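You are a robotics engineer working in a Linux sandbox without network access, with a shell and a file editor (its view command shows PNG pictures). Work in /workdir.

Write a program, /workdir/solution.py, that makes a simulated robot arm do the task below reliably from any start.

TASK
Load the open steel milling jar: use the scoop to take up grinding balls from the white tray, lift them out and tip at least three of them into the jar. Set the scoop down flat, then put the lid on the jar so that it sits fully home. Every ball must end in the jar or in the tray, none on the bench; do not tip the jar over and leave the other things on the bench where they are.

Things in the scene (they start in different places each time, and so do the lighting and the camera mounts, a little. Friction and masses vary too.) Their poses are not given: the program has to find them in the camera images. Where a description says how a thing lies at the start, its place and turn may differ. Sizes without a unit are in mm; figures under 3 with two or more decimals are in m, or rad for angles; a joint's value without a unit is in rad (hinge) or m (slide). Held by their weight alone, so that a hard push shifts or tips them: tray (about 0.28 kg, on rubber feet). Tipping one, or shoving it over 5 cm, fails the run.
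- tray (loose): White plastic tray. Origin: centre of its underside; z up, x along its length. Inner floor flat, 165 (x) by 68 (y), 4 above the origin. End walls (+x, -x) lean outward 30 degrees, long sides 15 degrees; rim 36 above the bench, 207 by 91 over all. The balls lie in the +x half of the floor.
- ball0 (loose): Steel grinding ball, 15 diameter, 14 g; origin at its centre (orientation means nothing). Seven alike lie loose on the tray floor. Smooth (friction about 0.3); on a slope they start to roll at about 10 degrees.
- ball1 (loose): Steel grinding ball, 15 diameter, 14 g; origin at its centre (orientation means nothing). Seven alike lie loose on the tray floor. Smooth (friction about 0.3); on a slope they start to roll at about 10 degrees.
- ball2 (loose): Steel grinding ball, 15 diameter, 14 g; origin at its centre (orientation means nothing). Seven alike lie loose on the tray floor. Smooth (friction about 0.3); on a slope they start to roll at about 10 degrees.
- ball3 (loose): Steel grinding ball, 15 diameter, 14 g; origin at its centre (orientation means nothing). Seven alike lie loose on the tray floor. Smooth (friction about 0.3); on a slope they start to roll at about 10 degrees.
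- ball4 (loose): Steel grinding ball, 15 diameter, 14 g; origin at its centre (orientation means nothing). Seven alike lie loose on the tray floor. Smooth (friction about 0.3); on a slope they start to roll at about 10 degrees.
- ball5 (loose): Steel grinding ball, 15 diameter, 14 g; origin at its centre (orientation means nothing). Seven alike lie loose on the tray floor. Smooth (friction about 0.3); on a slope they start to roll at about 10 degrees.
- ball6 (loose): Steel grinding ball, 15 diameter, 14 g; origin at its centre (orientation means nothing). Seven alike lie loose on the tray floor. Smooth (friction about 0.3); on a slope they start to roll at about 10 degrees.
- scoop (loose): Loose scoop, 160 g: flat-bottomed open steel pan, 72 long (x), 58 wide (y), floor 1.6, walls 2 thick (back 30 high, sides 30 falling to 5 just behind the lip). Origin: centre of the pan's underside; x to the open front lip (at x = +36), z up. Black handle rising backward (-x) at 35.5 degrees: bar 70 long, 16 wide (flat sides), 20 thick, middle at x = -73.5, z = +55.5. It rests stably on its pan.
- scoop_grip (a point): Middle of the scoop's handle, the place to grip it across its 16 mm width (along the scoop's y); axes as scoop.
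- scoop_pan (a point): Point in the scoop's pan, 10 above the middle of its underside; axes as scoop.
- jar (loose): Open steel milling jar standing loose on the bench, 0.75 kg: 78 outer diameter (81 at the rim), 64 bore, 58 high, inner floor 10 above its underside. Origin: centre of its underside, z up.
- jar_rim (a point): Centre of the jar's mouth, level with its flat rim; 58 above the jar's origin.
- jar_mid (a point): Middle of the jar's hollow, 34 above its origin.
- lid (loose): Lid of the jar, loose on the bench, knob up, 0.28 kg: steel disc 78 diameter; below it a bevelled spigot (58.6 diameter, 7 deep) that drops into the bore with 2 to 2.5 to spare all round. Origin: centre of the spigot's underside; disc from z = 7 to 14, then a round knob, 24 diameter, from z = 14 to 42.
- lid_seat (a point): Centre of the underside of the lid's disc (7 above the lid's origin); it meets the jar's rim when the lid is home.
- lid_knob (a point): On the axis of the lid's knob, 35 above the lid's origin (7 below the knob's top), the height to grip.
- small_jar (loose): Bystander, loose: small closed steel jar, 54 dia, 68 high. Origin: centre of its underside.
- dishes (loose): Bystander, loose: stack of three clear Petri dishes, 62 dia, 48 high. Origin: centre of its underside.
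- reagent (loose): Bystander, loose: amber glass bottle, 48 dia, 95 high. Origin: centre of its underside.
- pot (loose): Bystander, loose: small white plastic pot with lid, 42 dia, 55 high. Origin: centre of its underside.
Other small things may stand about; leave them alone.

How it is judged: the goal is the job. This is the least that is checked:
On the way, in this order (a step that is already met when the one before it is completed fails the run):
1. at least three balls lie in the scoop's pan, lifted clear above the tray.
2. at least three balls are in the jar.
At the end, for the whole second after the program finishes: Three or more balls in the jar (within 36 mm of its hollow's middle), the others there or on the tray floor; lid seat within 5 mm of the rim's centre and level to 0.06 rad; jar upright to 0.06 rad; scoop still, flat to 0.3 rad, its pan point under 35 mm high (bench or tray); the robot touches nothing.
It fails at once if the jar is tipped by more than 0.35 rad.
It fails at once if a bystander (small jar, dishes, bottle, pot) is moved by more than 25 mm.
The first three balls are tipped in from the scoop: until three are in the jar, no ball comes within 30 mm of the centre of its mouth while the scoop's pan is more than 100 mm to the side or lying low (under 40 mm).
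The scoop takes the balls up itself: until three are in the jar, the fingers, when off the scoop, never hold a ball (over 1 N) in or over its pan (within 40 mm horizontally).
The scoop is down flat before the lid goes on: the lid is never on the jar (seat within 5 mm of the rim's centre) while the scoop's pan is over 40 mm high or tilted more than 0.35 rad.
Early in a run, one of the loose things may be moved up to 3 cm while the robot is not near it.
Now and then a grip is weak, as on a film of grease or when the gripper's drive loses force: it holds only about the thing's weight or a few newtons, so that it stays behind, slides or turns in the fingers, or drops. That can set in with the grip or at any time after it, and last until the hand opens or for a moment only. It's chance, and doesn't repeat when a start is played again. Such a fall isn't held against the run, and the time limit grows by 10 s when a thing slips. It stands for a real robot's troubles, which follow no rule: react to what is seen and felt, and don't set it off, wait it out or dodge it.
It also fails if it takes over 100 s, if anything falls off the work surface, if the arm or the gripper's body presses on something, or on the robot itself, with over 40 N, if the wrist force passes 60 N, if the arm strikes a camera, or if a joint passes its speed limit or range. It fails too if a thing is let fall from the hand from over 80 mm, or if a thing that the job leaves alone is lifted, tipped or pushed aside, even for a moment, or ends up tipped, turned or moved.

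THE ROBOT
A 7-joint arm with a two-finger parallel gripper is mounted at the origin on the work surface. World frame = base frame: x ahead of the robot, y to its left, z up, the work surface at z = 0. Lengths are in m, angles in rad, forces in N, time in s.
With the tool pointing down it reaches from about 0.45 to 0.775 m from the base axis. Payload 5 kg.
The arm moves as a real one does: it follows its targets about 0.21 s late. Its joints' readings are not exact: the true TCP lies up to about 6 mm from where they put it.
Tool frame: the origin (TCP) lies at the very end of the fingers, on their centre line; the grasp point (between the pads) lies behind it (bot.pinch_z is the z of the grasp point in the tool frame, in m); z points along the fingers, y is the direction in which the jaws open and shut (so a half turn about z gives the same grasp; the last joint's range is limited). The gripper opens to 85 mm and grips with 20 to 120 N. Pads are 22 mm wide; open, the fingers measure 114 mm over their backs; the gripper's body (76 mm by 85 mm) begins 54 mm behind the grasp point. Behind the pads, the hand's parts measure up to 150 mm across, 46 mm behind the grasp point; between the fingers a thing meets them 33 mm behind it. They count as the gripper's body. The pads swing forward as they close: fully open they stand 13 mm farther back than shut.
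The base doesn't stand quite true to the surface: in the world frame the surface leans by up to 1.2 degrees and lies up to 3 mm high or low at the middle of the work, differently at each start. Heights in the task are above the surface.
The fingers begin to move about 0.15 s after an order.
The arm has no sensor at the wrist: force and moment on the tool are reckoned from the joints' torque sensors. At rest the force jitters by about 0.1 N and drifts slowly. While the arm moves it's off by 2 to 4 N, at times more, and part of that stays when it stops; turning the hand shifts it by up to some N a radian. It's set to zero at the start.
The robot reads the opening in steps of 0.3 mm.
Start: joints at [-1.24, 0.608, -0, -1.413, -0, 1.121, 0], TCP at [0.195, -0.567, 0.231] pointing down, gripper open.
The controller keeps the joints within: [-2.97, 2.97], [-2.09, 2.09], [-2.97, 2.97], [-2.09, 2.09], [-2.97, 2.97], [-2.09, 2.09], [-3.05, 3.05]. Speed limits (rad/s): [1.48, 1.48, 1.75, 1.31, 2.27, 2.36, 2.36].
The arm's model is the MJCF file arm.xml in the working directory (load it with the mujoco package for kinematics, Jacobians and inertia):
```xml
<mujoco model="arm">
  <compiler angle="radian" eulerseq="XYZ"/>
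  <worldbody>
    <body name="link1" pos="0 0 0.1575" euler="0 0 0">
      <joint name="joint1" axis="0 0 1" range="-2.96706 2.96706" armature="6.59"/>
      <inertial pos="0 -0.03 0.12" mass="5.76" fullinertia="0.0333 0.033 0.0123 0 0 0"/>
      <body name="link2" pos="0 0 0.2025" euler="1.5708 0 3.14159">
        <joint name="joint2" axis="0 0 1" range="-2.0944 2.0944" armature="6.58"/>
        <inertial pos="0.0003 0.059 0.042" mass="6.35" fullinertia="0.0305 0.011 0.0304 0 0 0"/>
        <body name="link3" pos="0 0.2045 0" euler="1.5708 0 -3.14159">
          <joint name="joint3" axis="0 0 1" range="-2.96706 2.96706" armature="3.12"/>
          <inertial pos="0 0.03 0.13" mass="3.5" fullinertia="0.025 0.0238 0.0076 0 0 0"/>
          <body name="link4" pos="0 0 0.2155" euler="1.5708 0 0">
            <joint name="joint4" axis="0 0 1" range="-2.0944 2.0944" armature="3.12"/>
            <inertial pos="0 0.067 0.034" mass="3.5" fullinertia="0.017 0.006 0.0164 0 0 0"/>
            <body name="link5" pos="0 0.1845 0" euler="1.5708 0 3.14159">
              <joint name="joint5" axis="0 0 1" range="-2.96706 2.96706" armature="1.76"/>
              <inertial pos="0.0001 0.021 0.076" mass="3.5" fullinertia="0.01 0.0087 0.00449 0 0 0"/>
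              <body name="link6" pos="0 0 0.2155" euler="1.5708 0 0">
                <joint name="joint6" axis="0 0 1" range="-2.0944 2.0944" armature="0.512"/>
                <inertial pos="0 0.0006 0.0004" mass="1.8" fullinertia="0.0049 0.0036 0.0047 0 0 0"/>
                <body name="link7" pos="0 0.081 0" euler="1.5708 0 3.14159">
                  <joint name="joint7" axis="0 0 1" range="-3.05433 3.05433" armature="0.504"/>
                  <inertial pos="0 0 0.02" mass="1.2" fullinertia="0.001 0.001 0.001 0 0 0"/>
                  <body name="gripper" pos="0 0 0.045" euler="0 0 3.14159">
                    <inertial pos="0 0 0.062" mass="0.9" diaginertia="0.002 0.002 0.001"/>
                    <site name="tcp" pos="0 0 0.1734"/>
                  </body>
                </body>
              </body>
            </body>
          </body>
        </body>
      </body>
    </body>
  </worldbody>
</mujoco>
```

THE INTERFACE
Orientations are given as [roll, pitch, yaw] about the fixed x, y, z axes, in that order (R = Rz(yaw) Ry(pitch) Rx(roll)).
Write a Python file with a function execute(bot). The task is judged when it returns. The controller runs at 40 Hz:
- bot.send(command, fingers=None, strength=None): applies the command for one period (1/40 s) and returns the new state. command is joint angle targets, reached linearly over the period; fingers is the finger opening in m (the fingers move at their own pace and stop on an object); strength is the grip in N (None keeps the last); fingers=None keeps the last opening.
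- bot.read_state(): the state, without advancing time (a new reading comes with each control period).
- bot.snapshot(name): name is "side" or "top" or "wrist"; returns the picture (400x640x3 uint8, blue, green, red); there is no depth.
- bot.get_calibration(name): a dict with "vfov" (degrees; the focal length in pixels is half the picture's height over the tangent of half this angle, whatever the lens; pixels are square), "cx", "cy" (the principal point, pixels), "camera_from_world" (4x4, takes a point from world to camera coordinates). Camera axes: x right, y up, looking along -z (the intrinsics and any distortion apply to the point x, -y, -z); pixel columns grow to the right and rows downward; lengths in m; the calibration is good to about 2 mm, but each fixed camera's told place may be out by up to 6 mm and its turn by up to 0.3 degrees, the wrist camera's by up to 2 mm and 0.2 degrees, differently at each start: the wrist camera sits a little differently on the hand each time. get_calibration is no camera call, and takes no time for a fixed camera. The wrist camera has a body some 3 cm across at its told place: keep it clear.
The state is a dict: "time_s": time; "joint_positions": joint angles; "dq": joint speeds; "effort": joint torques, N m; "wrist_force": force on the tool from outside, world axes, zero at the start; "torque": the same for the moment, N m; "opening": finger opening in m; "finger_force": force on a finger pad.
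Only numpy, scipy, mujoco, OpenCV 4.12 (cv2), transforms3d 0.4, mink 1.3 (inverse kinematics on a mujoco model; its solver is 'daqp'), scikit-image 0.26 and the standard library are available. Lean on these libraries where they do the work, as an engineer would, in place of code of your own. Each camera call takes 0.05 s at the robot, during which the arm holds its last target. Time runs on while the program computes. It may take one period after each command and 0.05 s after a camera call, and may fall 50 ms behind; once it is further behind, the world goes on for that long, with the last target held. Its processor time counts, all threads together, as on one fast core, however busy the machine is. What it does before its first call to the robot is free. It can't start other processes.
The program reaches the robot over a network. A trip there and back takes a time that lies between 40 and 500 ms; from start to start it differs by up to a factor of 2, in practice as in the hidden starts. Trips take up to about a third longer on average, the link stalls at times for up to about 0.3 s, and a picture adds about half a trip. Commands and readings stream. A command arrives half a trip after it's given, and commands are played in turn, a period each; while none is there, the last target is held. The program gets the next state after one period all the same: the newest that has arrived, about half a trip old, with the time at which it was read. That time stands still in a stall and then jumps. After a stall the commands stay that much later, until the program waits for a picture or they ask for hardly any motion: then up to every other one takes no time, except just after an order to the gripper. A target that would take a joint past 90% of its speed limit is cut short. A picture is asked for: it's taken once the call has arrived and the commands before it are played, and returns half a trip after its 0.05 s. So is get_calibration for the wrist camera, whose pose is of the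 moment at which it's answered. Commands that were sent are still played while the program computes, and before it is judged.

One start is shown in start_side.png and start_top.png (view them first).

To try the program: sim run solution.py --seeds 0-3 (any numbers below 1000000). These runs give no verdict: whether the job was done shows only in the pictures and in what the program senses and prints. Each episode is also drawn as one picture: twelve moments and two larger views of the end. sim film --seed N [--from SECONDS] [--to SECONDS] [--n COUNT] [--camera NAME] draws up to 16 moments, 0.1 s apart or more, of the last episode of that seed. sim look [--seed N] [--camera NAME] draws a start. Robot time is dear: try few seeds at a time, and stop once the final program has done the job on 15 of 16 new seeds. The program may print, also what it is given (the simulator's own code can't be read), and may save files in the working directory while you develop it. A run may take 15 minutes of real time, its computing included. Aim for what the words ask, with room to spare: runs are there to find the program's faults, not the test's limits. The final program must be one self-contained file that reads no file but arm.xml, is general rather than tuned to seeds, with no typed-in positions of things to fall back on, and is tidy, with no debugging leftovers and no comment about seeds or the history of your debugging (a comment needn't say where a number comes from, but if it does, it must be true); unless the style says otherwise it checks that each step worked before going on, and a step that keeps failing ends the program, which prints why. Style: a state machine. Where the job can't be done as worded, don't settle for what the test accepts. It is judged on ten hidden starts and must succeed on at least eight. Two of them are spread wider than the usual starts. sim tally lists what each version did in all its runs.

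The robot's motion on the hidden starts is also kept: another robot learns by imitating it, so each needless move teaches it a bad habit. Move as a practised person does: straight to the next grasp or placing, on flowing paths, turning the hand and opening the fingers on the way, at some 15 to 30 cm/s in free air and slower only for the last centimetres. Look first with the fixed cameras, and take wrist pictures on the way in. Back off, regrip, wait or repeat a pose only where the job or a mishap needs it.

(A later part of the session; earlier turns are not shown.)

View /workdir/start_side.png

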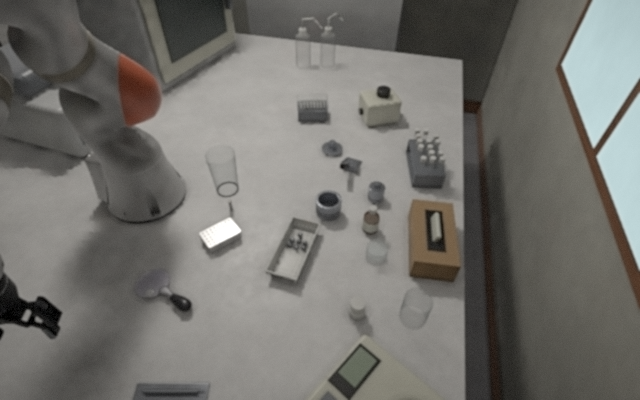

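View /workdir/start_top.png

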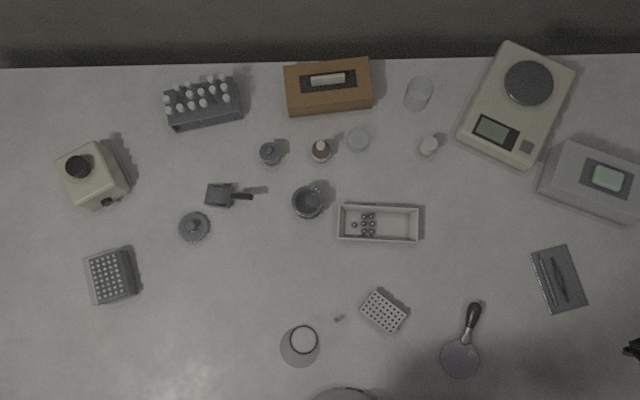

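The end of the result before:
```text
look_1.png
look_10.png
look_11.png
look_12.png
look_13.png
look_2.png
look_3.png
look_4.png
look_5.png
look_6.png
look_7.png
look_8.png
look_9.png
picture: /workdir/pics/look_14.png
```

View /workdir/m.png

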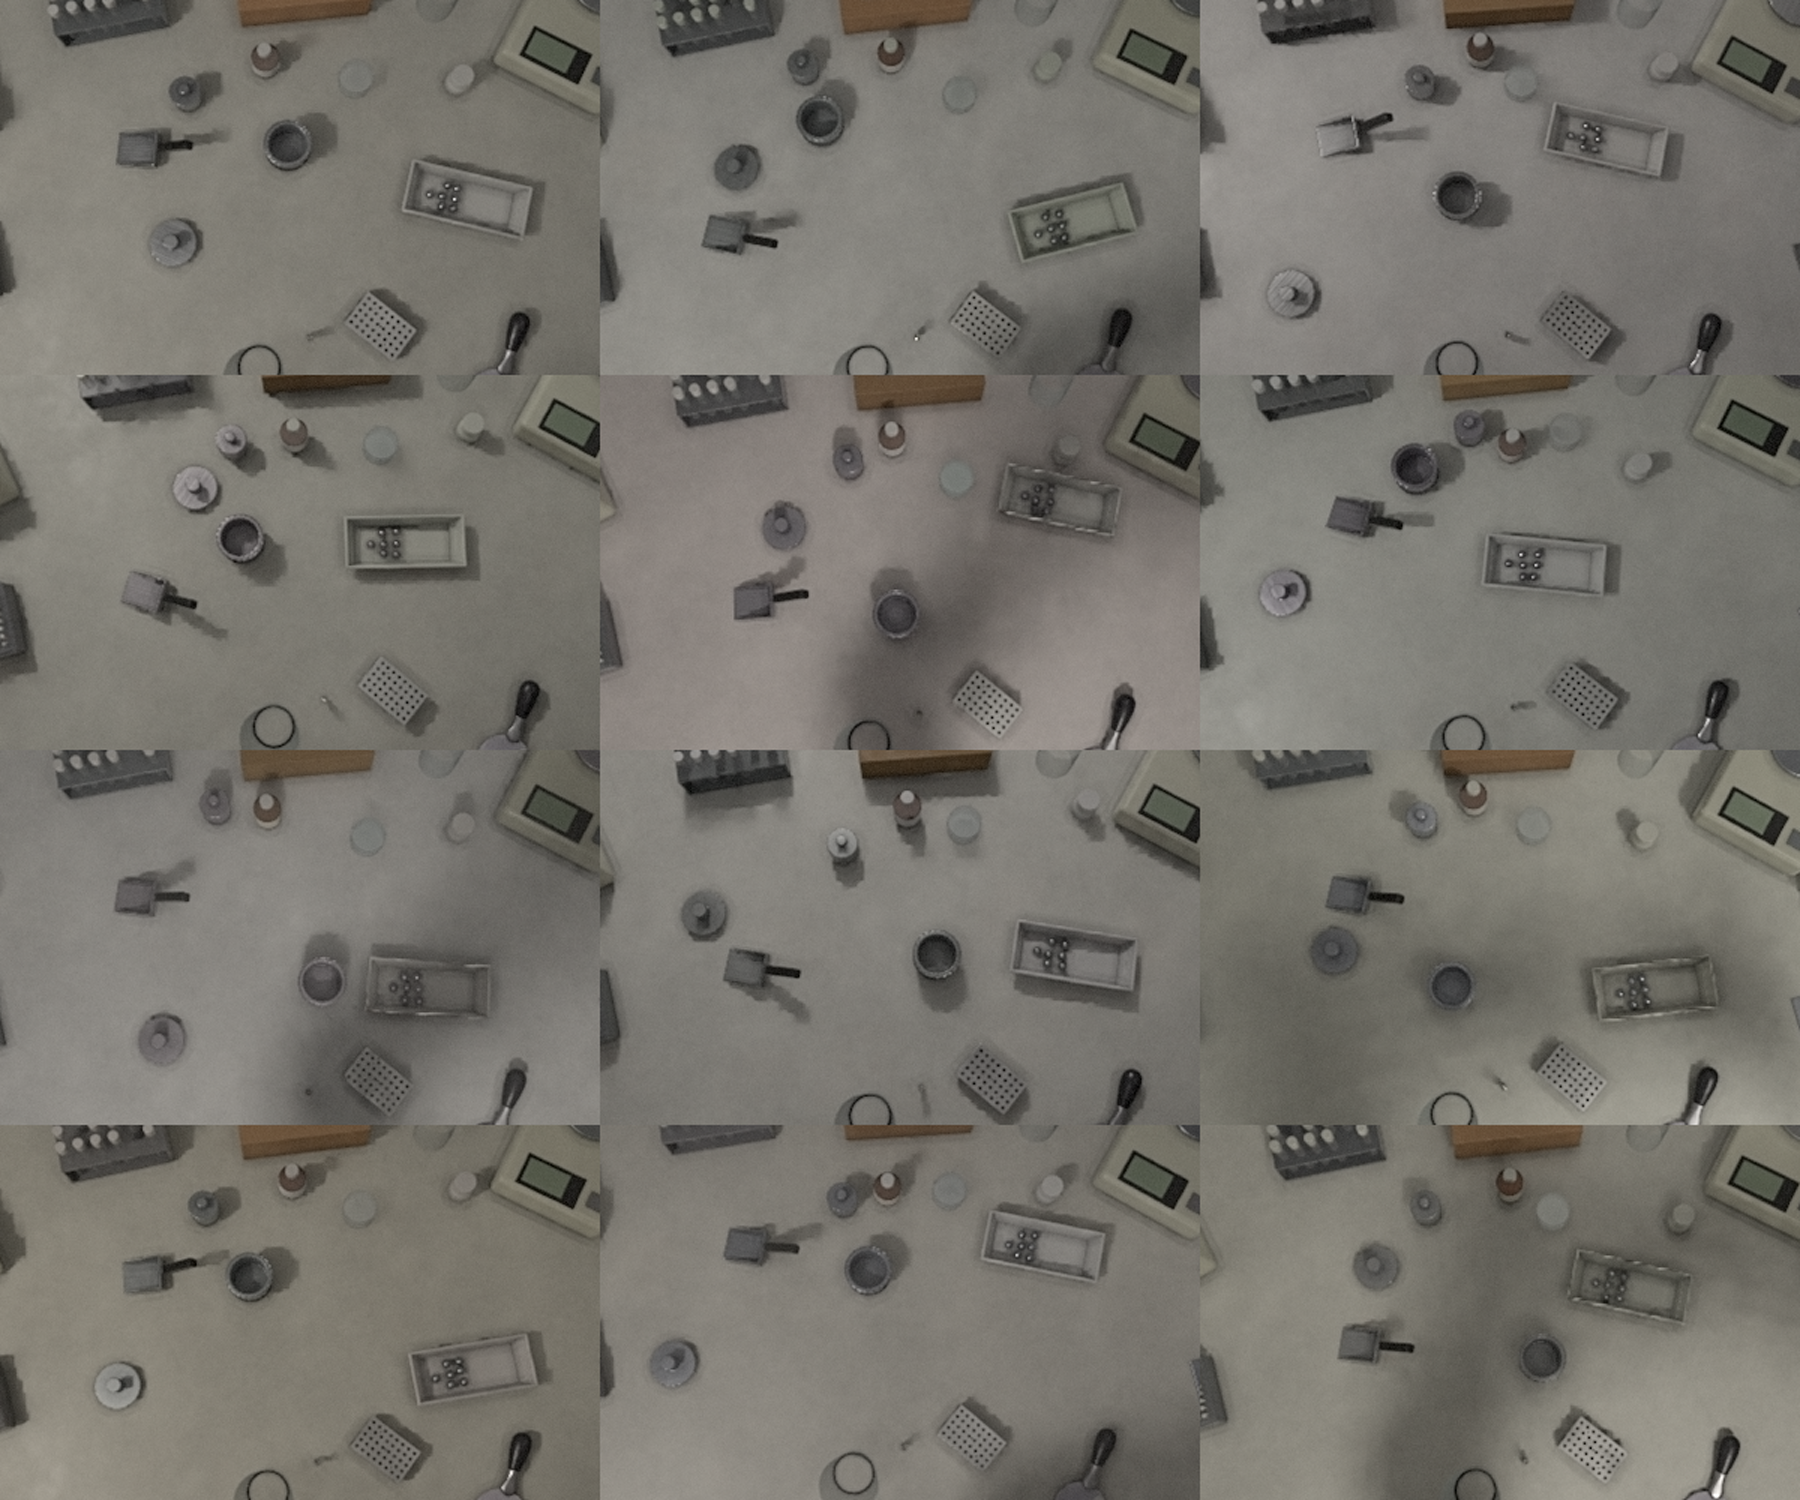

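```bash
cd /workdir; mkdir -p data; cat > probe0.py <<'E'
import numpy as np, pickle, time, os
def execute(bot):
    print([a for a in dir(bot) if not a.startswith('__')], bot.pinch_z)
    s=bot.read_state(); print(s)
    d={}
    for n in ('top','side','wrist'):
        d[n]=(bot.snapshot(n),bot.get_calibration(n)); print(n,d[n][1], bot.read_state()['time_s'])
    d['state']=bot.read_state()
    q=np.array(s['joint_positions'])
    for i in range(10):
        s=bot.send(q); print(s['time_s'],s['joint_positions'],s['wrist_force'],s['opening'])
    pickle.dump(d,open(f'data/p0_{len(os.listdir("data"))}.pkl','wb'))
E
sim run probe0.py --seeds 0; ls data pics
```

View /workdir/pics/look_14.png

```text
seed 0: ran (2.45 s)
  peaks (forces smoothed over 0.04 s; joint_speed as a share of its limit): {'wrist_N': 0.04, 'joint_speed': 0.0}
  printed:
    ['PlanningError', 'get_calibration', 'pinch_z', 'read_state', 'send', 'snapshot'] -0.0187
    {'time_s': 0.0, 'joint_positions': array([-1.24000567e+00,  6.07797043e-01,  1.07653504e-05, -1.41319742e+00,
           -8.01909886e-08,  1.12058494e+00,  1.06585702e-05]), 'dq': array([-0.0006827 , -0.00038213, -0.00040825, -0.00042629,  0.00044254,
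            0.00042966,  0.00013153]), 'effort': array([-1.88139298e-01, -5.78878473e+01, -5.72709087e-01,  2.40617122e+01,
           -6.67619118e-01, -2.88491370e-02,  2.27971823e-02]), 'wrist_force': array([0., 0., 0.]), 'torque': array([-0.00175702, -0.0011365 , -0.00264283]), 'finger_force': 0.0, 'opening': 0.08534}
    top {'vfov': 46.798150877668824, 'cx': 318.9077146820277, 'cy': 200.85259442023687, 'camera_from_world': array([[-0.00730475, -0.99992994, -0.00931414,  0.03136966],
           [ 0.9847621 , -0.00881177,  0.17368353, -0.56959482],
           [-0.17375343, -0.0079035 ,  0.98475747, -1.10936705],
           [ 0.        ,  0.        ,  0.        ,  1.        ]])} 0.1667
    side {'vfov': 54.09900643707029, 'cx': 318.2313411402801, 'cy': 201.62644987563075, 'camera_from_world': array([[ 0.96521012,  0.26132945,  0.00873698, -0.55557354],
           [-0.19187782,  0.68520256,  0.70262391,  0.04172423],
           [ 0.17762972, -0.67985614,  0.71150777, -1.26422847],
           [ 0.        ,  0.        ,  0.        ,  1.        ]])} 0.4
    wrist {'vfov': 67.27374667106565, 'cx': 321.3212115052559, 'cy': 197.50555401967057, 'camera_from_world': array([[-9.45836101e-01, -3.24644163e-01,  4.86892338e-04,
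             1.13443351e-02],
           [ 3.08964725e-01, -9.00613208e-01, -3.05674089e-01,
            -5.32438023e-01],
           [ 9.96738105e-02, -2.88967156e-01,  9.52136080e-01,
            -5.63888688e-01],
           [ 0.00000000e+00,  0.00000000e+00,  0.00000000e+00,
             1.00000000e+00]])} 0.7833
    0.7917 [-1.24000171e+00  6.07797896e-01  5.18635548e-08 -1.41320603e+00
      3.84755674e-06  1.12058804e+00  2.67086215e-06] [ 0.05041297  0.06125993 -0.00064096] 0.08534
    0.8167 [-1.24000230e+00  6.07796415e-01 -1.01540130e-06 -1.41320138e+00
      1.47007115e-06  1.12060902e+00  1.42305914e-06] [-0.05375465 -0.21452187 -0.06174049] 0.08534
    0.8333 [-1.24000524e+00  6.07797339e-01 -2.98529067e-06 -1.41319620e+00
     -6.31077740e-06  1.12060902e+00  2.33393000e-06] [-0.00791579 -0.06330504  0.13365087] 0.08534
    0.875 [-1.24000090e+00  6.07793210e-01  1.31339694e-06 -1.41320195e+00
      1.20517628e-06  1.12059351e+00 -7.13915041e-06] [0.02853306 0.10751849 0.08557452] 0.08534
    0.9083 [-1.24000056e+00  6.07803639e-01 -1.73746545e-06 -1.41319785e+00
     -1.48749042e-05  1.12060009e+00  1.21469189e-05] [ 0.05764474 -0.0655261   0.06059351] 0.08534
    0.9333 [-1.24000777e+00  6.07792109e-01  7.09877284e-06 -1.41320103e+00
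     -2.69463759e-06  1.12060771e+00  3.51226941e-06] [-0.0467679   0.06343884 -0.1529984 ] 0.08534
    0.9583 [-1.23999024e+00  6.07799881e-01 -1.19804858e-05 -1.41320441e+00
     -5.19696340e-06  1.12059812e+00 -4.56729124e-06] [-0.10760915  0.03787652  0.25376489] 0.08534
    0.975 [-1.23998996e+00  6.07800461e-01  4.29744445e-06 -1.41319783e+00
      1.05585258e-05  1.12060624e+00  5.16545643e-08] [ 0.0894249   0.04547894 -0.05425729] 0.08534
    0.9833 [-1.24000062e+00  6.07807835e-01 -5.14825121e-06 -1.41320510e+00
      6.89154408e-06  1.12059850e+00 -3.71659944e-07] [ 0.00467076 -0.00480187  0.05090499] 0.08534
    1.025 [-1.24000866e+00  6.07801468e-01  1.82780514e-06 -1.41320201e+00
     -4.43000227e-06  1.12059691e+00 -7.41391787e-07] [ 0.23196049  0.04551033 -0.15232036] 0.08534
seed 0 drawn, picture: /workdir/pics/film_1_0.png
1 run
data:
p0_0.pkl

pics:
film_1_0.png
look_1.png
look_10.png
look_11.png
look_12.png
look_13.png
look_14.png
look_2.png
look_3.png
look_4.png
look_5.png
look_6.png
look_7.png
look_8.png
look_9.png
```

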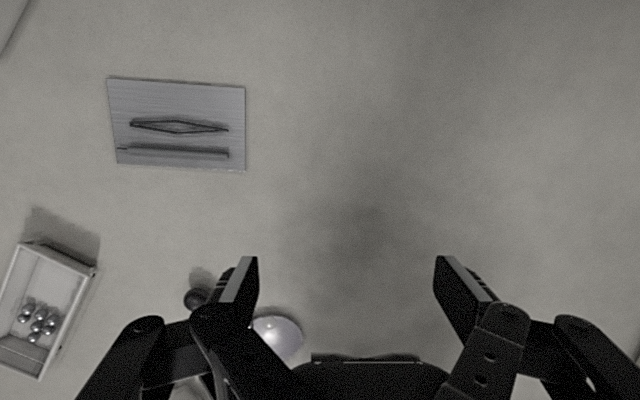

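```bash
cd /workdir; cat > g.py <<'E'
import pickle,numpy as np,mujoco,cv2
np.set_printoptions(precision=4,suppress=True)
d=pickle.load(open('data/p0_0.pkl','rb'))
m=mujoco.MjModel.from_xml_path('arm.xml');D=mujoco.MjData(m)
D.qpos[:]=d['state']['joint_positions'];mujoco.mj_kinematics(m,D)
T=np.eye(4);T[:3,:3]=D.site_xmat[0].reshape(3,3);T[:3,3]=D.site_xpos[0];print(T)
print(np.linalg.inv(T)@np.linalg.inv(d['wrist'][1]['camera_from_world']))
for n in ('top','side'):
    print(np.linalg.inv(d[n][1]['camera_from_world']))
def ortho(im,c,z=0):
    X,Y=np.meshgrid(np.arange(1.0,0.2,-.001),np.arange(.5,-.5,-.001),indexing='ij')
    P=np.stack([X,Y,X*0+z,X*0+1],-1)@c['camera_from_world'].T
    f=200/np.tan(np.radians(c['vfov'])/2)
    return cv2.remap(im,(c['cx']+f*P[...,0]/-P[...,2]).astype('f'),(c['cy']+f*P[...,1]/P[...,2]).astype('f'),cv2.INTER_CUBIC)
cv2.imwrite('m.png',np.hstack([ortho(*d['top']),ortho(*d['side'])]))
E
python g.py
```

View /workdir/m.png

View /workdir/pics/film_1_0.png

```text
[[ 0.3248 -0.9458 -0.      0.1949]
 [-0.9458 -0.3248 -0.     -0.5675]
 [-0.      0.     -1.      0.2313]
 [ 0.      0.      0.      1.    ]]
[[-0.0002  0.9521  0.3057  0.0793]
 [ 1.      0.0003 -0.0004 -0.0114]
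 [-0.0005  0.3057 -0.9521 -0.1428]
 [ 0.      0.      0.      1.    ]]
[[-0.0073  0.9848 -0.1738  0.3684]
 [-0.9999 -0.0088 -0.0079  0.0176]
 [-0.0093  0.1737  0.9848  1.1917]
 [ 0.      0.      0.      1.    ]]
[[ 0.9652 -0.1919  0.1776  0.7688]
 [ 0.2613  0.6852 -0.6799 -0.7429]
 [ 0.0087  0.7026  0.7115  0.875 ]
 [ 0.      0.      0.      1.    ]]
```

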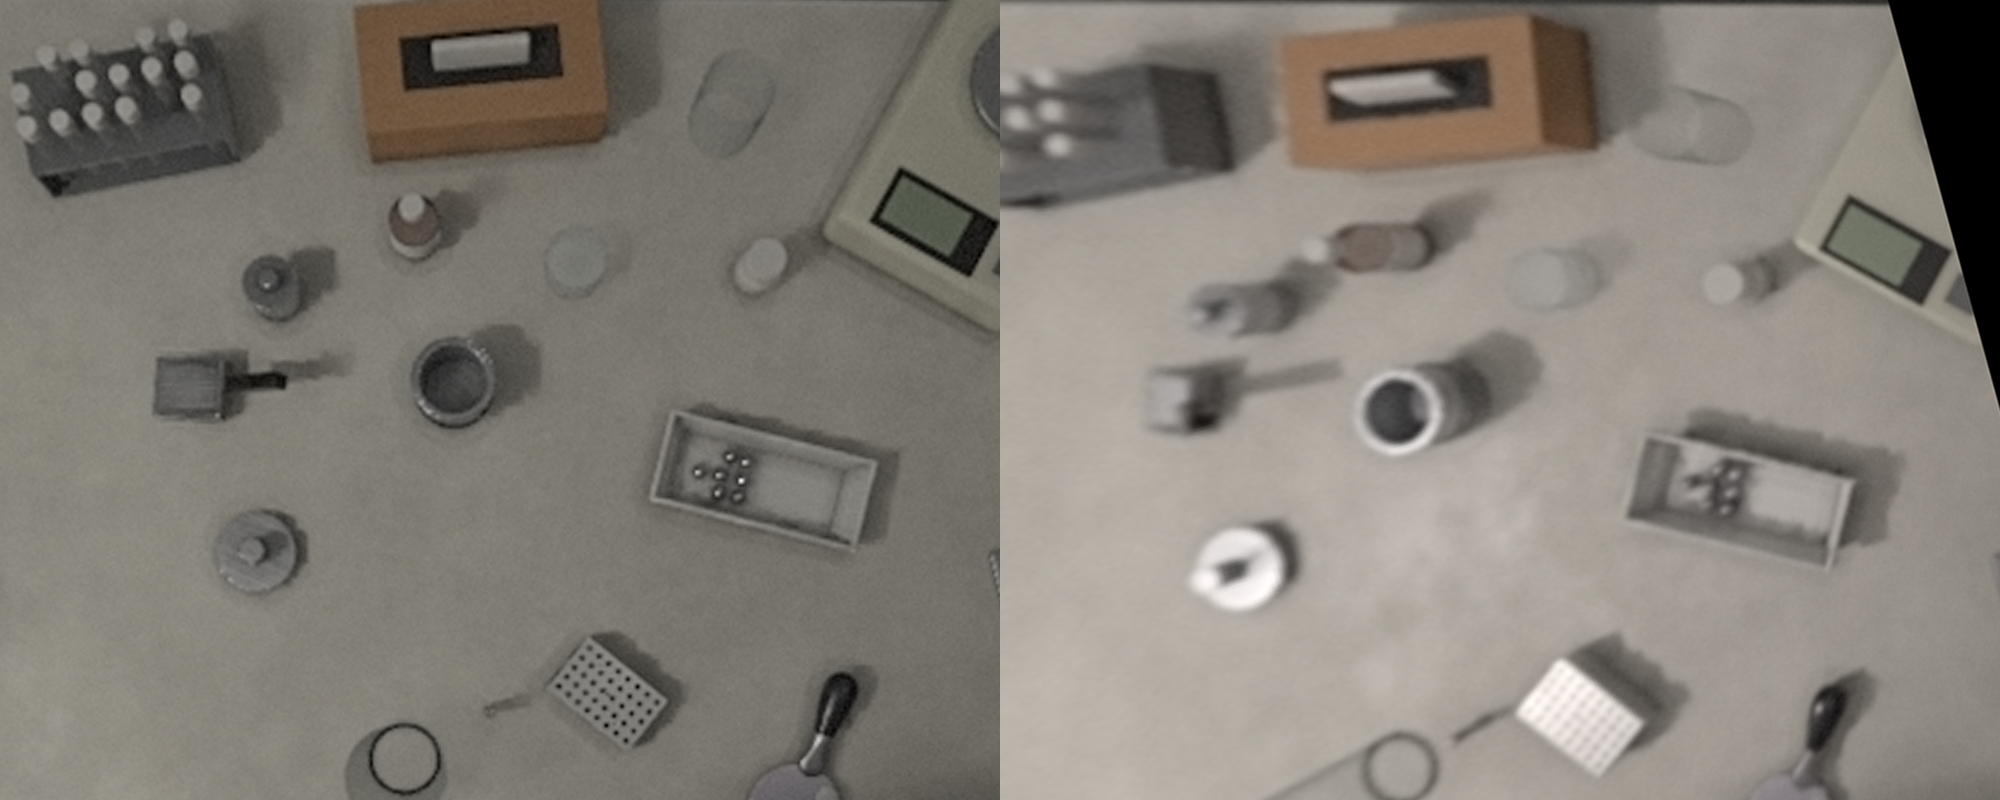

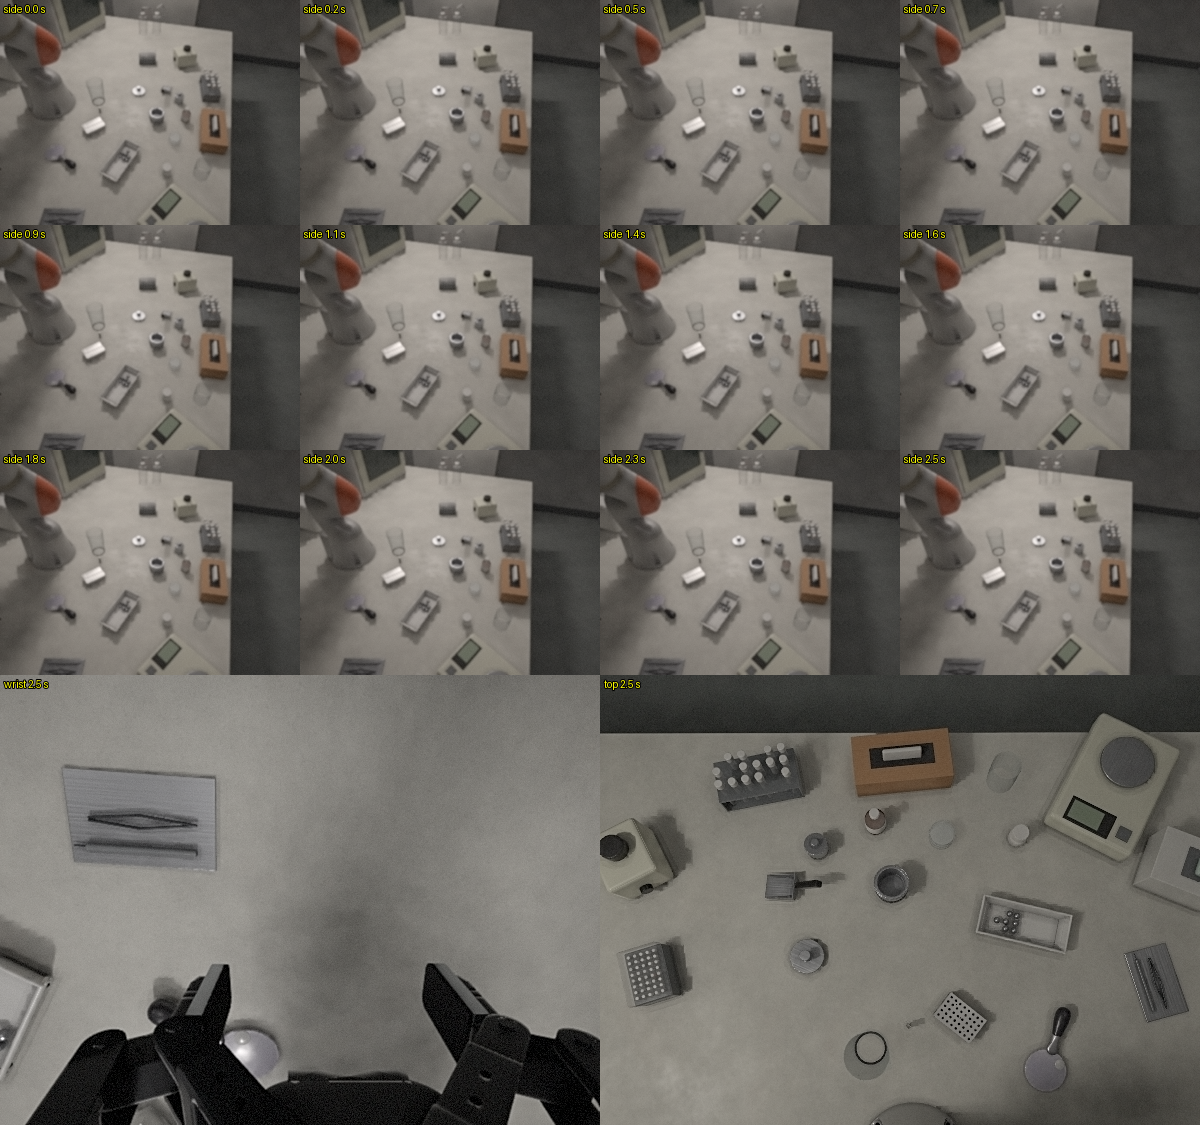

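```bash
cd /workdir; cat > probe1.py <<'E'
import numpy as np, pickle, time, os, mujoco, mink
from scipy.spatial.transform import Rotation as Rot
m=mujoco.MjModel.from_xml_path('arm.xml'); cfg=mink.Configuration(m)
ft=mink.FrameTask('tcp','site',1.0,0.5,lm_damping=1e-3); pt=mink.PostureTask(m,[0,0,2e-2,0,0,0,0]); pt.set_target(np.zeros(7))
def T(p):
    M=np.eye(4);M[:3,3]=p[:3];M[:3,:3]=Rot.from_euler('ZYX',[p[3],-p[4],np.pi]).as_matrix();return M
def execute(bot):
    log=[];pics=[]
    s=bot.read_state(); cfg.update(s['joint_positions'])
    cur=np.array([.1949,-.5675,.2313,-1.24,0.])
    def send(q,f=None):
        s=bot.send(q,f); log.append((q.copy(),s)); return s
    def go(p,dur,f=None):
        nonlocal cur
        p=np.array(p,float);n=int(dur*40)
        for i in range(1,n+1):
            u=i/n;u=u*u*(3-2*u)
            ft.set_target(mink.SE3.from_matrix(T(cur+(p-cur)*u)))
            for k in range(2): cfg.integrate_inplace(mink.solve_ik(cfg,[ft,pt],1,'daqp',1e-8),1)
            send(cfg.q,f)
        cur=p
    def pic(wait=20):
        for i in range(wait): send(cfg.q)
        a=bot.read_state(); im=bot.snapshot('wrist'); b=bot.read_state(); c=bot.get_calibration('wrist'); 
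        pics.append(dict(im=im,a=a,b=b,cal=c,c=bot.read_state(),n=len(log)))
    fixed={n:(bot.snapshot(n),bot.get_calibration(n)) for n in('top','side')}
    go([.52,-.33,.16,1.35,.35],3,.045);pic()
    go([.52,-.30,.10,1.35,.1],1);pic(0);pic()
    go([.61,-.03,.14,1.57,.35],2);pic()
    go([.61,.02,.12,1.57,0],1);pic()
    go([.613,.22,.13,1.57,.35],2);pic()
    go([.613,.235,.10,1.57,.0],1);pic()
    go([.56,.31,.07,0,.6],2);pic()
    go([.45,.245,.11,1.57,0],2);pic()
    pickle.dump(dict(log=log,pics=pics,fixed=fixed),open('data/p1.pkl','wb'))
E
sed -i 's/go(\[.56,.31,.07,0,.6\],2);pic()/go([.57,.28,.11,0,.5],2);pic()/' probe1.py
sim run probe1.py --seeds 0
cat > g.py <<'E'
import pickle,numpy as np,mujoco,cv2
np.set_printoptions(precision=4,suppress=True,linewidth=150)
d=pickle.load(open('data/p1.pkl','rb'))
m=mujoco.MjModel.from_xml_path('arm.xml');D=mujoco.MjData(m)
def fk(q):
    D.qpos[:]=q;mujoco.mj_kinematics(m,D)
    T=np.eye(4);T[:3,:3]=D.site_xmat[0].reshape(3,3);T[:3,3]=D.site_xpos[0];return T
for p in d['pics']:
    X=np.linalg.inv(fk(p['c']['joint_positions']))@np.linalg.inv(p['cal']['camera_from_world'])
    print([p[k]['time_s'] for k in 'abc'],X[:3,3]*1000,X[:3,2],(fk(p['a']['joint_positions'])-fk(p['c']['joint_positions']))[:3,3]*1e3,(fk(p['b']['joint_positions'])-fk(p['c']['joint_positions']))[:3,3]*1e3,p['c']['wrist_force'])
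ims=[p['im'] for p in d['pics']]
cv2.imwrite('m.png',np.vstack([np.hstack(ims[i*3:i*3+3]) for i in range(3)]))
for q,s in d['log'][100:200:2]:
    print(s['time_s'],fk(q)[:3,3]*1e3,fk(s['joint_positions'])[:3,3]*1e3,s['wrist_force'],s['opening'])
E
python g.py
```

View /workdir/m.png

```text
seed 0: ran (23.1 s)
  peaks (forces smoothed over 0.04 s; joint_speed as a share of its limit): {'wrist_N': 0.9, 'joint_speed': 0.89}
seed 0 drawn, picture: /workdir/pics/film_2_0.png
1 run
[3.9083, 4.1417, 4.3] [  79.327   -11.4184 -142.8285] [ 0.3057 -0.0004 -0.9521] [-0.2597 -0.213   0.0596] [-0.0242 -0.0263  0.0106] [ -8.2012 -11.3714  -3.1727]
[5.2833, 5.5333, 5.6583] [  79.2446  -11.4038 -142.9412] [ 0.3053 -0.0004 -0.9522] [-0.0975 -8.0119 15.4641] [-0.056  -1.0593  2.0896] [ -7.097  -12.6079  -1.4468]
[6.15, 6.4083, 6.5417] [  79.3246  -11.4193 -142.8194] [ 0.3057 -0.0004 -0.9521] [-0.0011 -0.0107  0.0127] [-0.0031 -0.0153  0.0094] [ -6.9435 -12.666   -1.3424]
[9.0417, 9.2583, 9.3917] [  79.3331  -11.4185 -142.8177] [ 0.3057 -0.0004 -0.9521] [-0.1434 -0.4418 -0.0749] [-0.0178 -0.0436 -0.0136] [ -6.3275 -12.9314  -2.577 ]
[10.8833, 11.125, 11.25] [  79.3315  -11.4119 -142.8251] [ 0.3057 -0.0004 -0.9521] [-0.0394 -0.3378  0.1246] [ 0.0021 -0.0259  0.0176] [ -5.7156 -13.1741   0.2064]
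[13.75, 13.9833, 14.1083] [  79.3318  -11.4156 -142.8166] [ 0.3057 -0.0004 -0.9521] [-0.0042 -0.3333 -0.0246] [-0.0091 -0.0241 -0.0111] [ -7.2019 -12.9659  -2.4939]
[15.6, 15.8417, 15.9667] [  79.3369  -11.4165 -142.8209] [ 0.3057 -0.0004 -0.9521] [-0.0423 -0.0265  0.1361] [-0.0102  0.0085  0.0043] [ -6.084  -14.338   -0.4212]
[18.5, 18.75, 18.8667] [  79.3438  -11.4144 -142.8247] [ 0.3056 -0.0004 -0.9521] [-0.0431 -0.2851 -0.2322] [ 0.0033 -0.0224 -0.0109] [-6.8355 -4.6831 -3.5672]
[21.3417, 21.5917, 21.725] [  79.3351  -11.4139 -142.823 ] [ 0.3057 -0.0004 -0.9521] [ 0.2466  0.1081 -0.0081] [ 0.02    0.0106 -0.0043] [ -5.7118 -12.258    0.1863]
2.9167 [ 498.1306 -345.9765  164.7963] [ 456.9073 -376.7123  173.8744] [-8.0833 -8.639  -2.5724] 0.04488
2.975 [ 502.2749 -342.949   163.8874] [ 464.3623 -371.2512  172.2512] [-7.7386 -8.4574 -2.3751] 0.04488
3.0333 [ 506.0309 -340.2051  163.0637] [ 471.4539 -366.0445  170.6975] [-7.1035 -9.1856 -3.416 ] 0.04488
3.075 [ 509.3804 -337.7581  162.3291] [ 476.2934 -362.4987  169.6516] [-5.9167 -9.3739 -3.4431] 0.04488
3.125 [ 512.3056 -335.6211  161.6875] [ 481.8174 -358.4317  168.4389] [ -6.7249 -10.4367  -3.9897] 0.04488
3.175 [ 514.7882 -333.8074  161.143 ] [ 487.0245 -354.5913  167.2929] [ -7.0962 -10.8882  -3.1716] 0.04488
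3.2333 [ 516.8103 -332.3302  160.6995] [ 492.6641 -350.4377  166.0562] [ -6.9492 -11.3811  -2.54  ] 0.04488
3.2833 [ 518.3538 -331.2026  160.361 ] [ 497.1308 -347.1245  165.0706] [ -7.4541 -10.7536  -1.8038] 0.04488
3.325 [ 519.4006 -330.4379  160.1315] [ 500.5731 -344.5668  164.3158] [ -7.5129 -11.0864  -2.4041] 0.04488
3.375 [ 519.9326 -330.0492  160.0148] [ 504.3462 -341.774   163.5066] [ -7.7633 -11.7742  -2.3996] 0.04488
3.4333 [ 520. -330.  160.] [ 508.2287 -338.8754  162.6502] [ -8.2125 -11.5406  -3.2057] 0.04488
3.475 [ 520. -330.  160.] [ 510.636  -337.0738  162.0841] [ -8.4489 -10.8577  -1.8931] 0.04488
3.5167 [ 520. -330.  160.] [ 512.7423 -335.4889  161.6084] [ -8.558  -10.4579  -2.3229] 0.04488
3.575 [ 520. -330.  160.] [ 515.1749 -333.6555  161.0569] [ -8.487  -10.425   -2.7355] 0.04488
3.625 [ 520. -330.  160.] [ 516.7447 -332.4709  160.7044] [ -7.9349 -11.3808  -3.404 ] 0.04488
3.675 [ 520. -330.  160.] [ 517.8686 -331.6148  160.4605] [ -8.0209 -10.9552  -3.3562] 0.04488
3.7333 [ 520. -330.  160.] [ 518.7173 -330.9655  160.2675] [ -7.7967 -11.1028  -3.824 ] 0.04488
3.7833 [ 520. -330.  160.] [ 519.1747 -330.6166  160.1632] [ -7.9944 -11.575   -3.5716] 0.04488
3.8167 [ 520. -330.  160.] [ 519.3842 -330.4642  160.1175] [ -7.7243 -11.537   -3.4134] 0.04488
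3.875 [ 520. -330.  160.] [ 519.6389 -330.261   160.064 ] [ -8.0587 -11.778   -3.4973] 0.04488
4.3083 [ 520.     -329.9447  159.8894] [ 519.9911 -330.0044  159.9977] [ -8.1346 -11.4438  -3.468 ] 0.04488
4.3667 [ 520.     -329.5191  159.0381] [ 519.9965 -329.9998  159.9949] [ -8.1661 -11.3595  -3.3456] 0.04488
4.4167 [ 520.     -328.7109  157.4219] [ 519.9953 -330.0052  160.0017] [ -8.1038 -11.2758  -3.275 ] 0.04488
4.475 [ 520.     -327.5653  155.1306] [ 519.9977 -330.0038  159.9991] [ -8.1734 -11.2619  -3.3431] 0.04488
4.525 [ 520.     -326.1272  152.2544] [ 519.9945 -330.0265  159.9355] [ -8.2547 -11.459   -3.0602] 0.04488
4.575 [ 520.     -324.4416  148.8831] [ 519.9948 -329.9181  159.7415] [ -8.219  -11.6874  -3.1443] 0.04488
4.625 [ 520.     -322.5534  145.1069] [ 519.9942 -329.6932  159.2095] [ -8.5669 -11.9989  -2.8145] 0.04488
4.675 [ 520.     -320.5078  141.0156] [ 519.9498 -329.2124  158.1866] [ -8.5362 -11.6211  -2.989 ] 0.04488
4.7167 [ 520.     -318.3497  136.6994] [ 519.9756 -328.6419  156.986 ] [ -8.1416 -11.858   -2.1439] 0.04488
4.7583 [ 520.     -316.1241  132.2481] [ 519.9917 -327.8743  155.4119] [ -7.801  -12.2101  -3.0126] 0.04488
4.825 [ 520.     -313.8759  127.7519] [ 519.9968 -326.2636  152.1194] [ -7.9808 -12.1364  -2.6752] 0.04488
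4.85 [ 520.     -311.6503  123.3006] [ 519.9986 -325.5329  150.6635] [ -7.7722 -12.5704  -2.5821] 0.04488
4.9167 [ 520.     -309.4922  118.9844] [ 520.007  -323.3626  146.2734] [ -7.3407 -11.8589  -2.4975] 0.04488
4.9583 [ 520.     -307.4466  114.8931] [ 519.9987 -321.8302  143.1949] [ -8.1384 -11.7373  -3.2453] 0.04488
5.0167 [ 520.     -305.5584  111.1169] [ 519.9942 -319.5431  138.5881] [ -8.254  -11.9469  -2.9734] 0.04488
5.0667 [ 520.     -303.8728  107.7456] [ 519.9768 -317.4805  134.4346] [ -7.2306 -12.4315  -2.1423] 0.04488
5.1167 [ 520.     -302.4347  104.8694] [ 519.9642 -315.3437  130.1941] [ -7.8753 -12.4816  -1.9434] 0.04488
5.1583 [ 520.     -301.2891  102.5781] [ 519.9492 -313.588   126.6638] [ -8.4352 -12.8418  -1.8233] 0.04488
5.2167 [ 520.     -300.4809  100.9619] [ 519.9178 -311.1485  121.7981] [ -8.1322 -13.0629  -0.4148] 0.04488
5.275 [ 520.     -300.0553  100.1106] [ 519.8993 -308.8064  117.1651] [ -7.8149 -12.8271  -1.0775] 0.04488
5.675 [ 520. -300.  100.] [ 519.9892 -300.4175  100.928 ] [ -6.9943 -12.7028  -1.2906] 0.04488
5.7417 [ 520. -300.  100.] [ 519.9899 -300.216   100.5063] [ -6.807  -12.8535  -1.2467] 0.04488
5.775 [ 520. -300.  100.] [ 519.9944 -300.1605  100.373 ] [ -7.0429 -12.796   -1.1103] 0.04488
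5.8417 [ 520. -300.  100.] [ 519.9969 -300.0932  100.2069] [ -6.8436 -12.7929  -1.2915] 0.04488
5.8833 [ 520. -300.  100.] [ 519.9954 -300.0583  100.1405] [ -6.9356 -12.7606  -1.3154] 0.04488
5.9083 [ 520. -300.  100.] [ 519.9976 -300.0483  100.1173] [ -7.0291 -12.6549  -1.3333] 0.04488
5.9833 [ 520. -300.  100.] [ 519.9967 -300.0296  100.0551] [ -7.1251 -12.8294  -1.2656] 0.04488
6.0333 [ 520. -300.  100.] [ 519.9964 -300.0167  100.0335] [ -6.9083 -12.7735  -1.3538] 0.04488
6.0917 [ 520. -300.  100.] [ 520.0064 -300.0088  100.027 ] [ -6.8852 -12.8638  -1.3839] 0.04488
6.1333 [ 520. -300.  100.] [ 520.0014 -300.0042  100.0139] [ -7.0177 -12.7746  -1.3947] 0.04488
```

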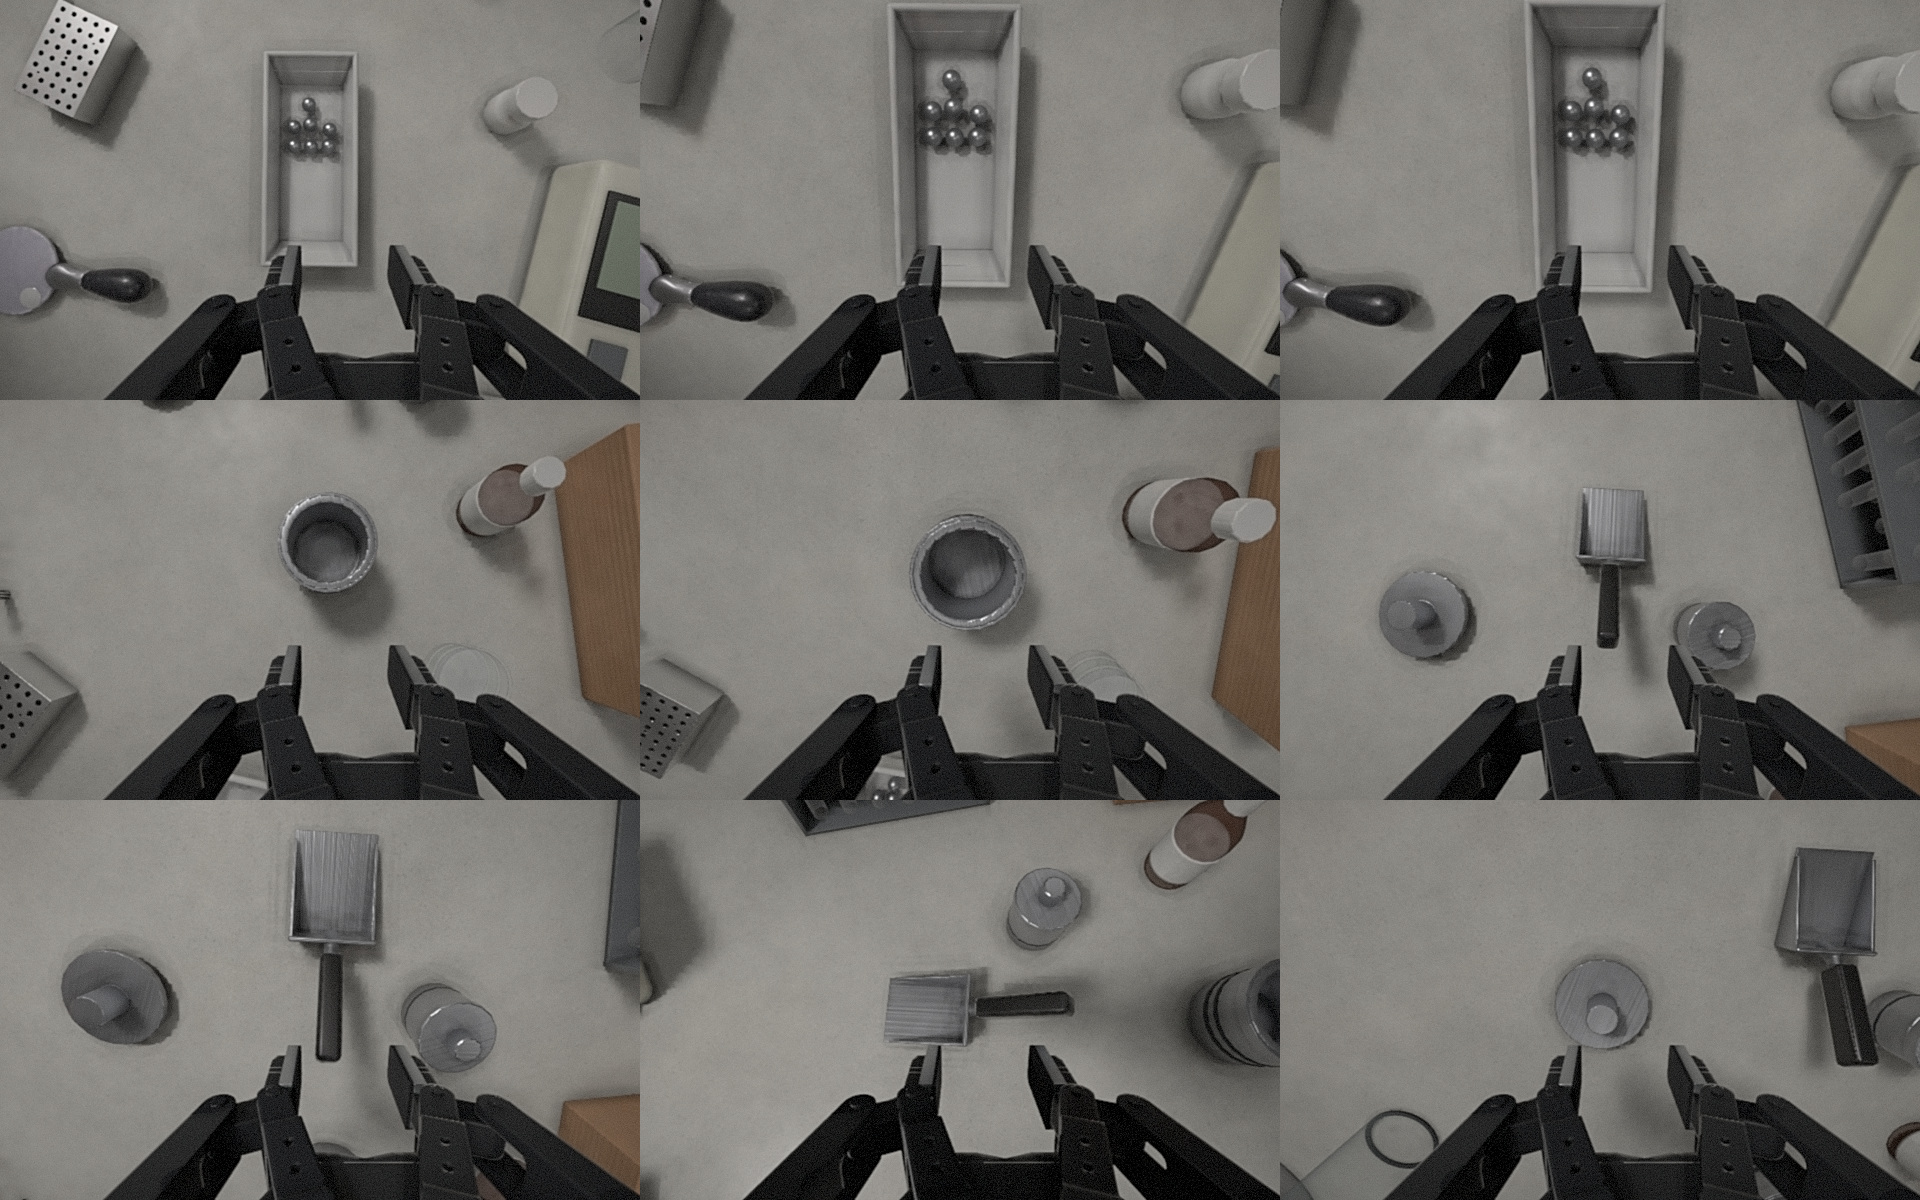

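```bash
cd /workdir; cat > g.py <<'E'
import pickle,numpy as np,mujoco,cv2
from scipy.optimize import least_squares
from scipy.signal import lsim
d=pickle.load(open('data/p1.pkl','rb'))
P=[p['im'] for p in d['pics']]
def z(im,x,y,w=150,h=150,k=4): return cv2.resize(cv2.convertScaleAbs(im[y:y+h,x:x+w],alpha=1.5),None,fx=k,fy=k,interpolation=cv2.INTER_CUBIC)
cv2.imwrite('m.png',np.vstack([np.hstack([z(P[2],240,0),z(P[4],255,100),z(P[6],260,20)]),np.hstack([z(P[6],260,130),z(P[8],250,130),z(P[7],230,130,200,200,3)])]))
L=d['log'][140:200];L=d['log'][140:]
n0,n1=d['pics'][2]['n'],d['pics'][3]['n']
L=d['log'][n0:n1];Q=np.array([q for q,s in L]);S=np.array([s['joint_positions'] for q,s in L]);t=np.array([s['time_s'] for q,s in L])
print(d['pics'][2]['c']['time_s'],t[:5])
for j in (0,1,3,5,6):
    def r(x):
        tt=np.arange(len(Q)+1)*.025;u=np.r_[S[0,j],Q[:,j]]-S[0,j]
        y=lsim(([1],[x[1]*x[2],x[1]+x[2],1]),u,tt)[1]
        return np.interp(t-t[0]-x[0],tt,y)-(S[:,j]-S[0,j])
    o=least_squares(r,[.1,.1,.05],bounds=([-1,1e-3,1e-3],[1,1,1]));print(j,o.x,np.abs(o.fun).max())
E
python g.py
```

View /workdir/m.png

```text
6.5417 [6.575  6.6    6.6083 6.6333 6.6667]
0 [0.14605088 0.10921472 0.05515163] 2.2597515720257366e-05
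1 [0.14400562 0.10944006 0.05708205] 2.1678196026911437e-05
3 [0.14074695 0.10788193 0.06161306] 2.1440399037224445e-05
5 [0.14473679 0.1142951  0.0514446 ] 1.9022274607367927e-05
6 [0.1333954  0.09799235 0.0787318 ] 6.612793211824113e-05
```

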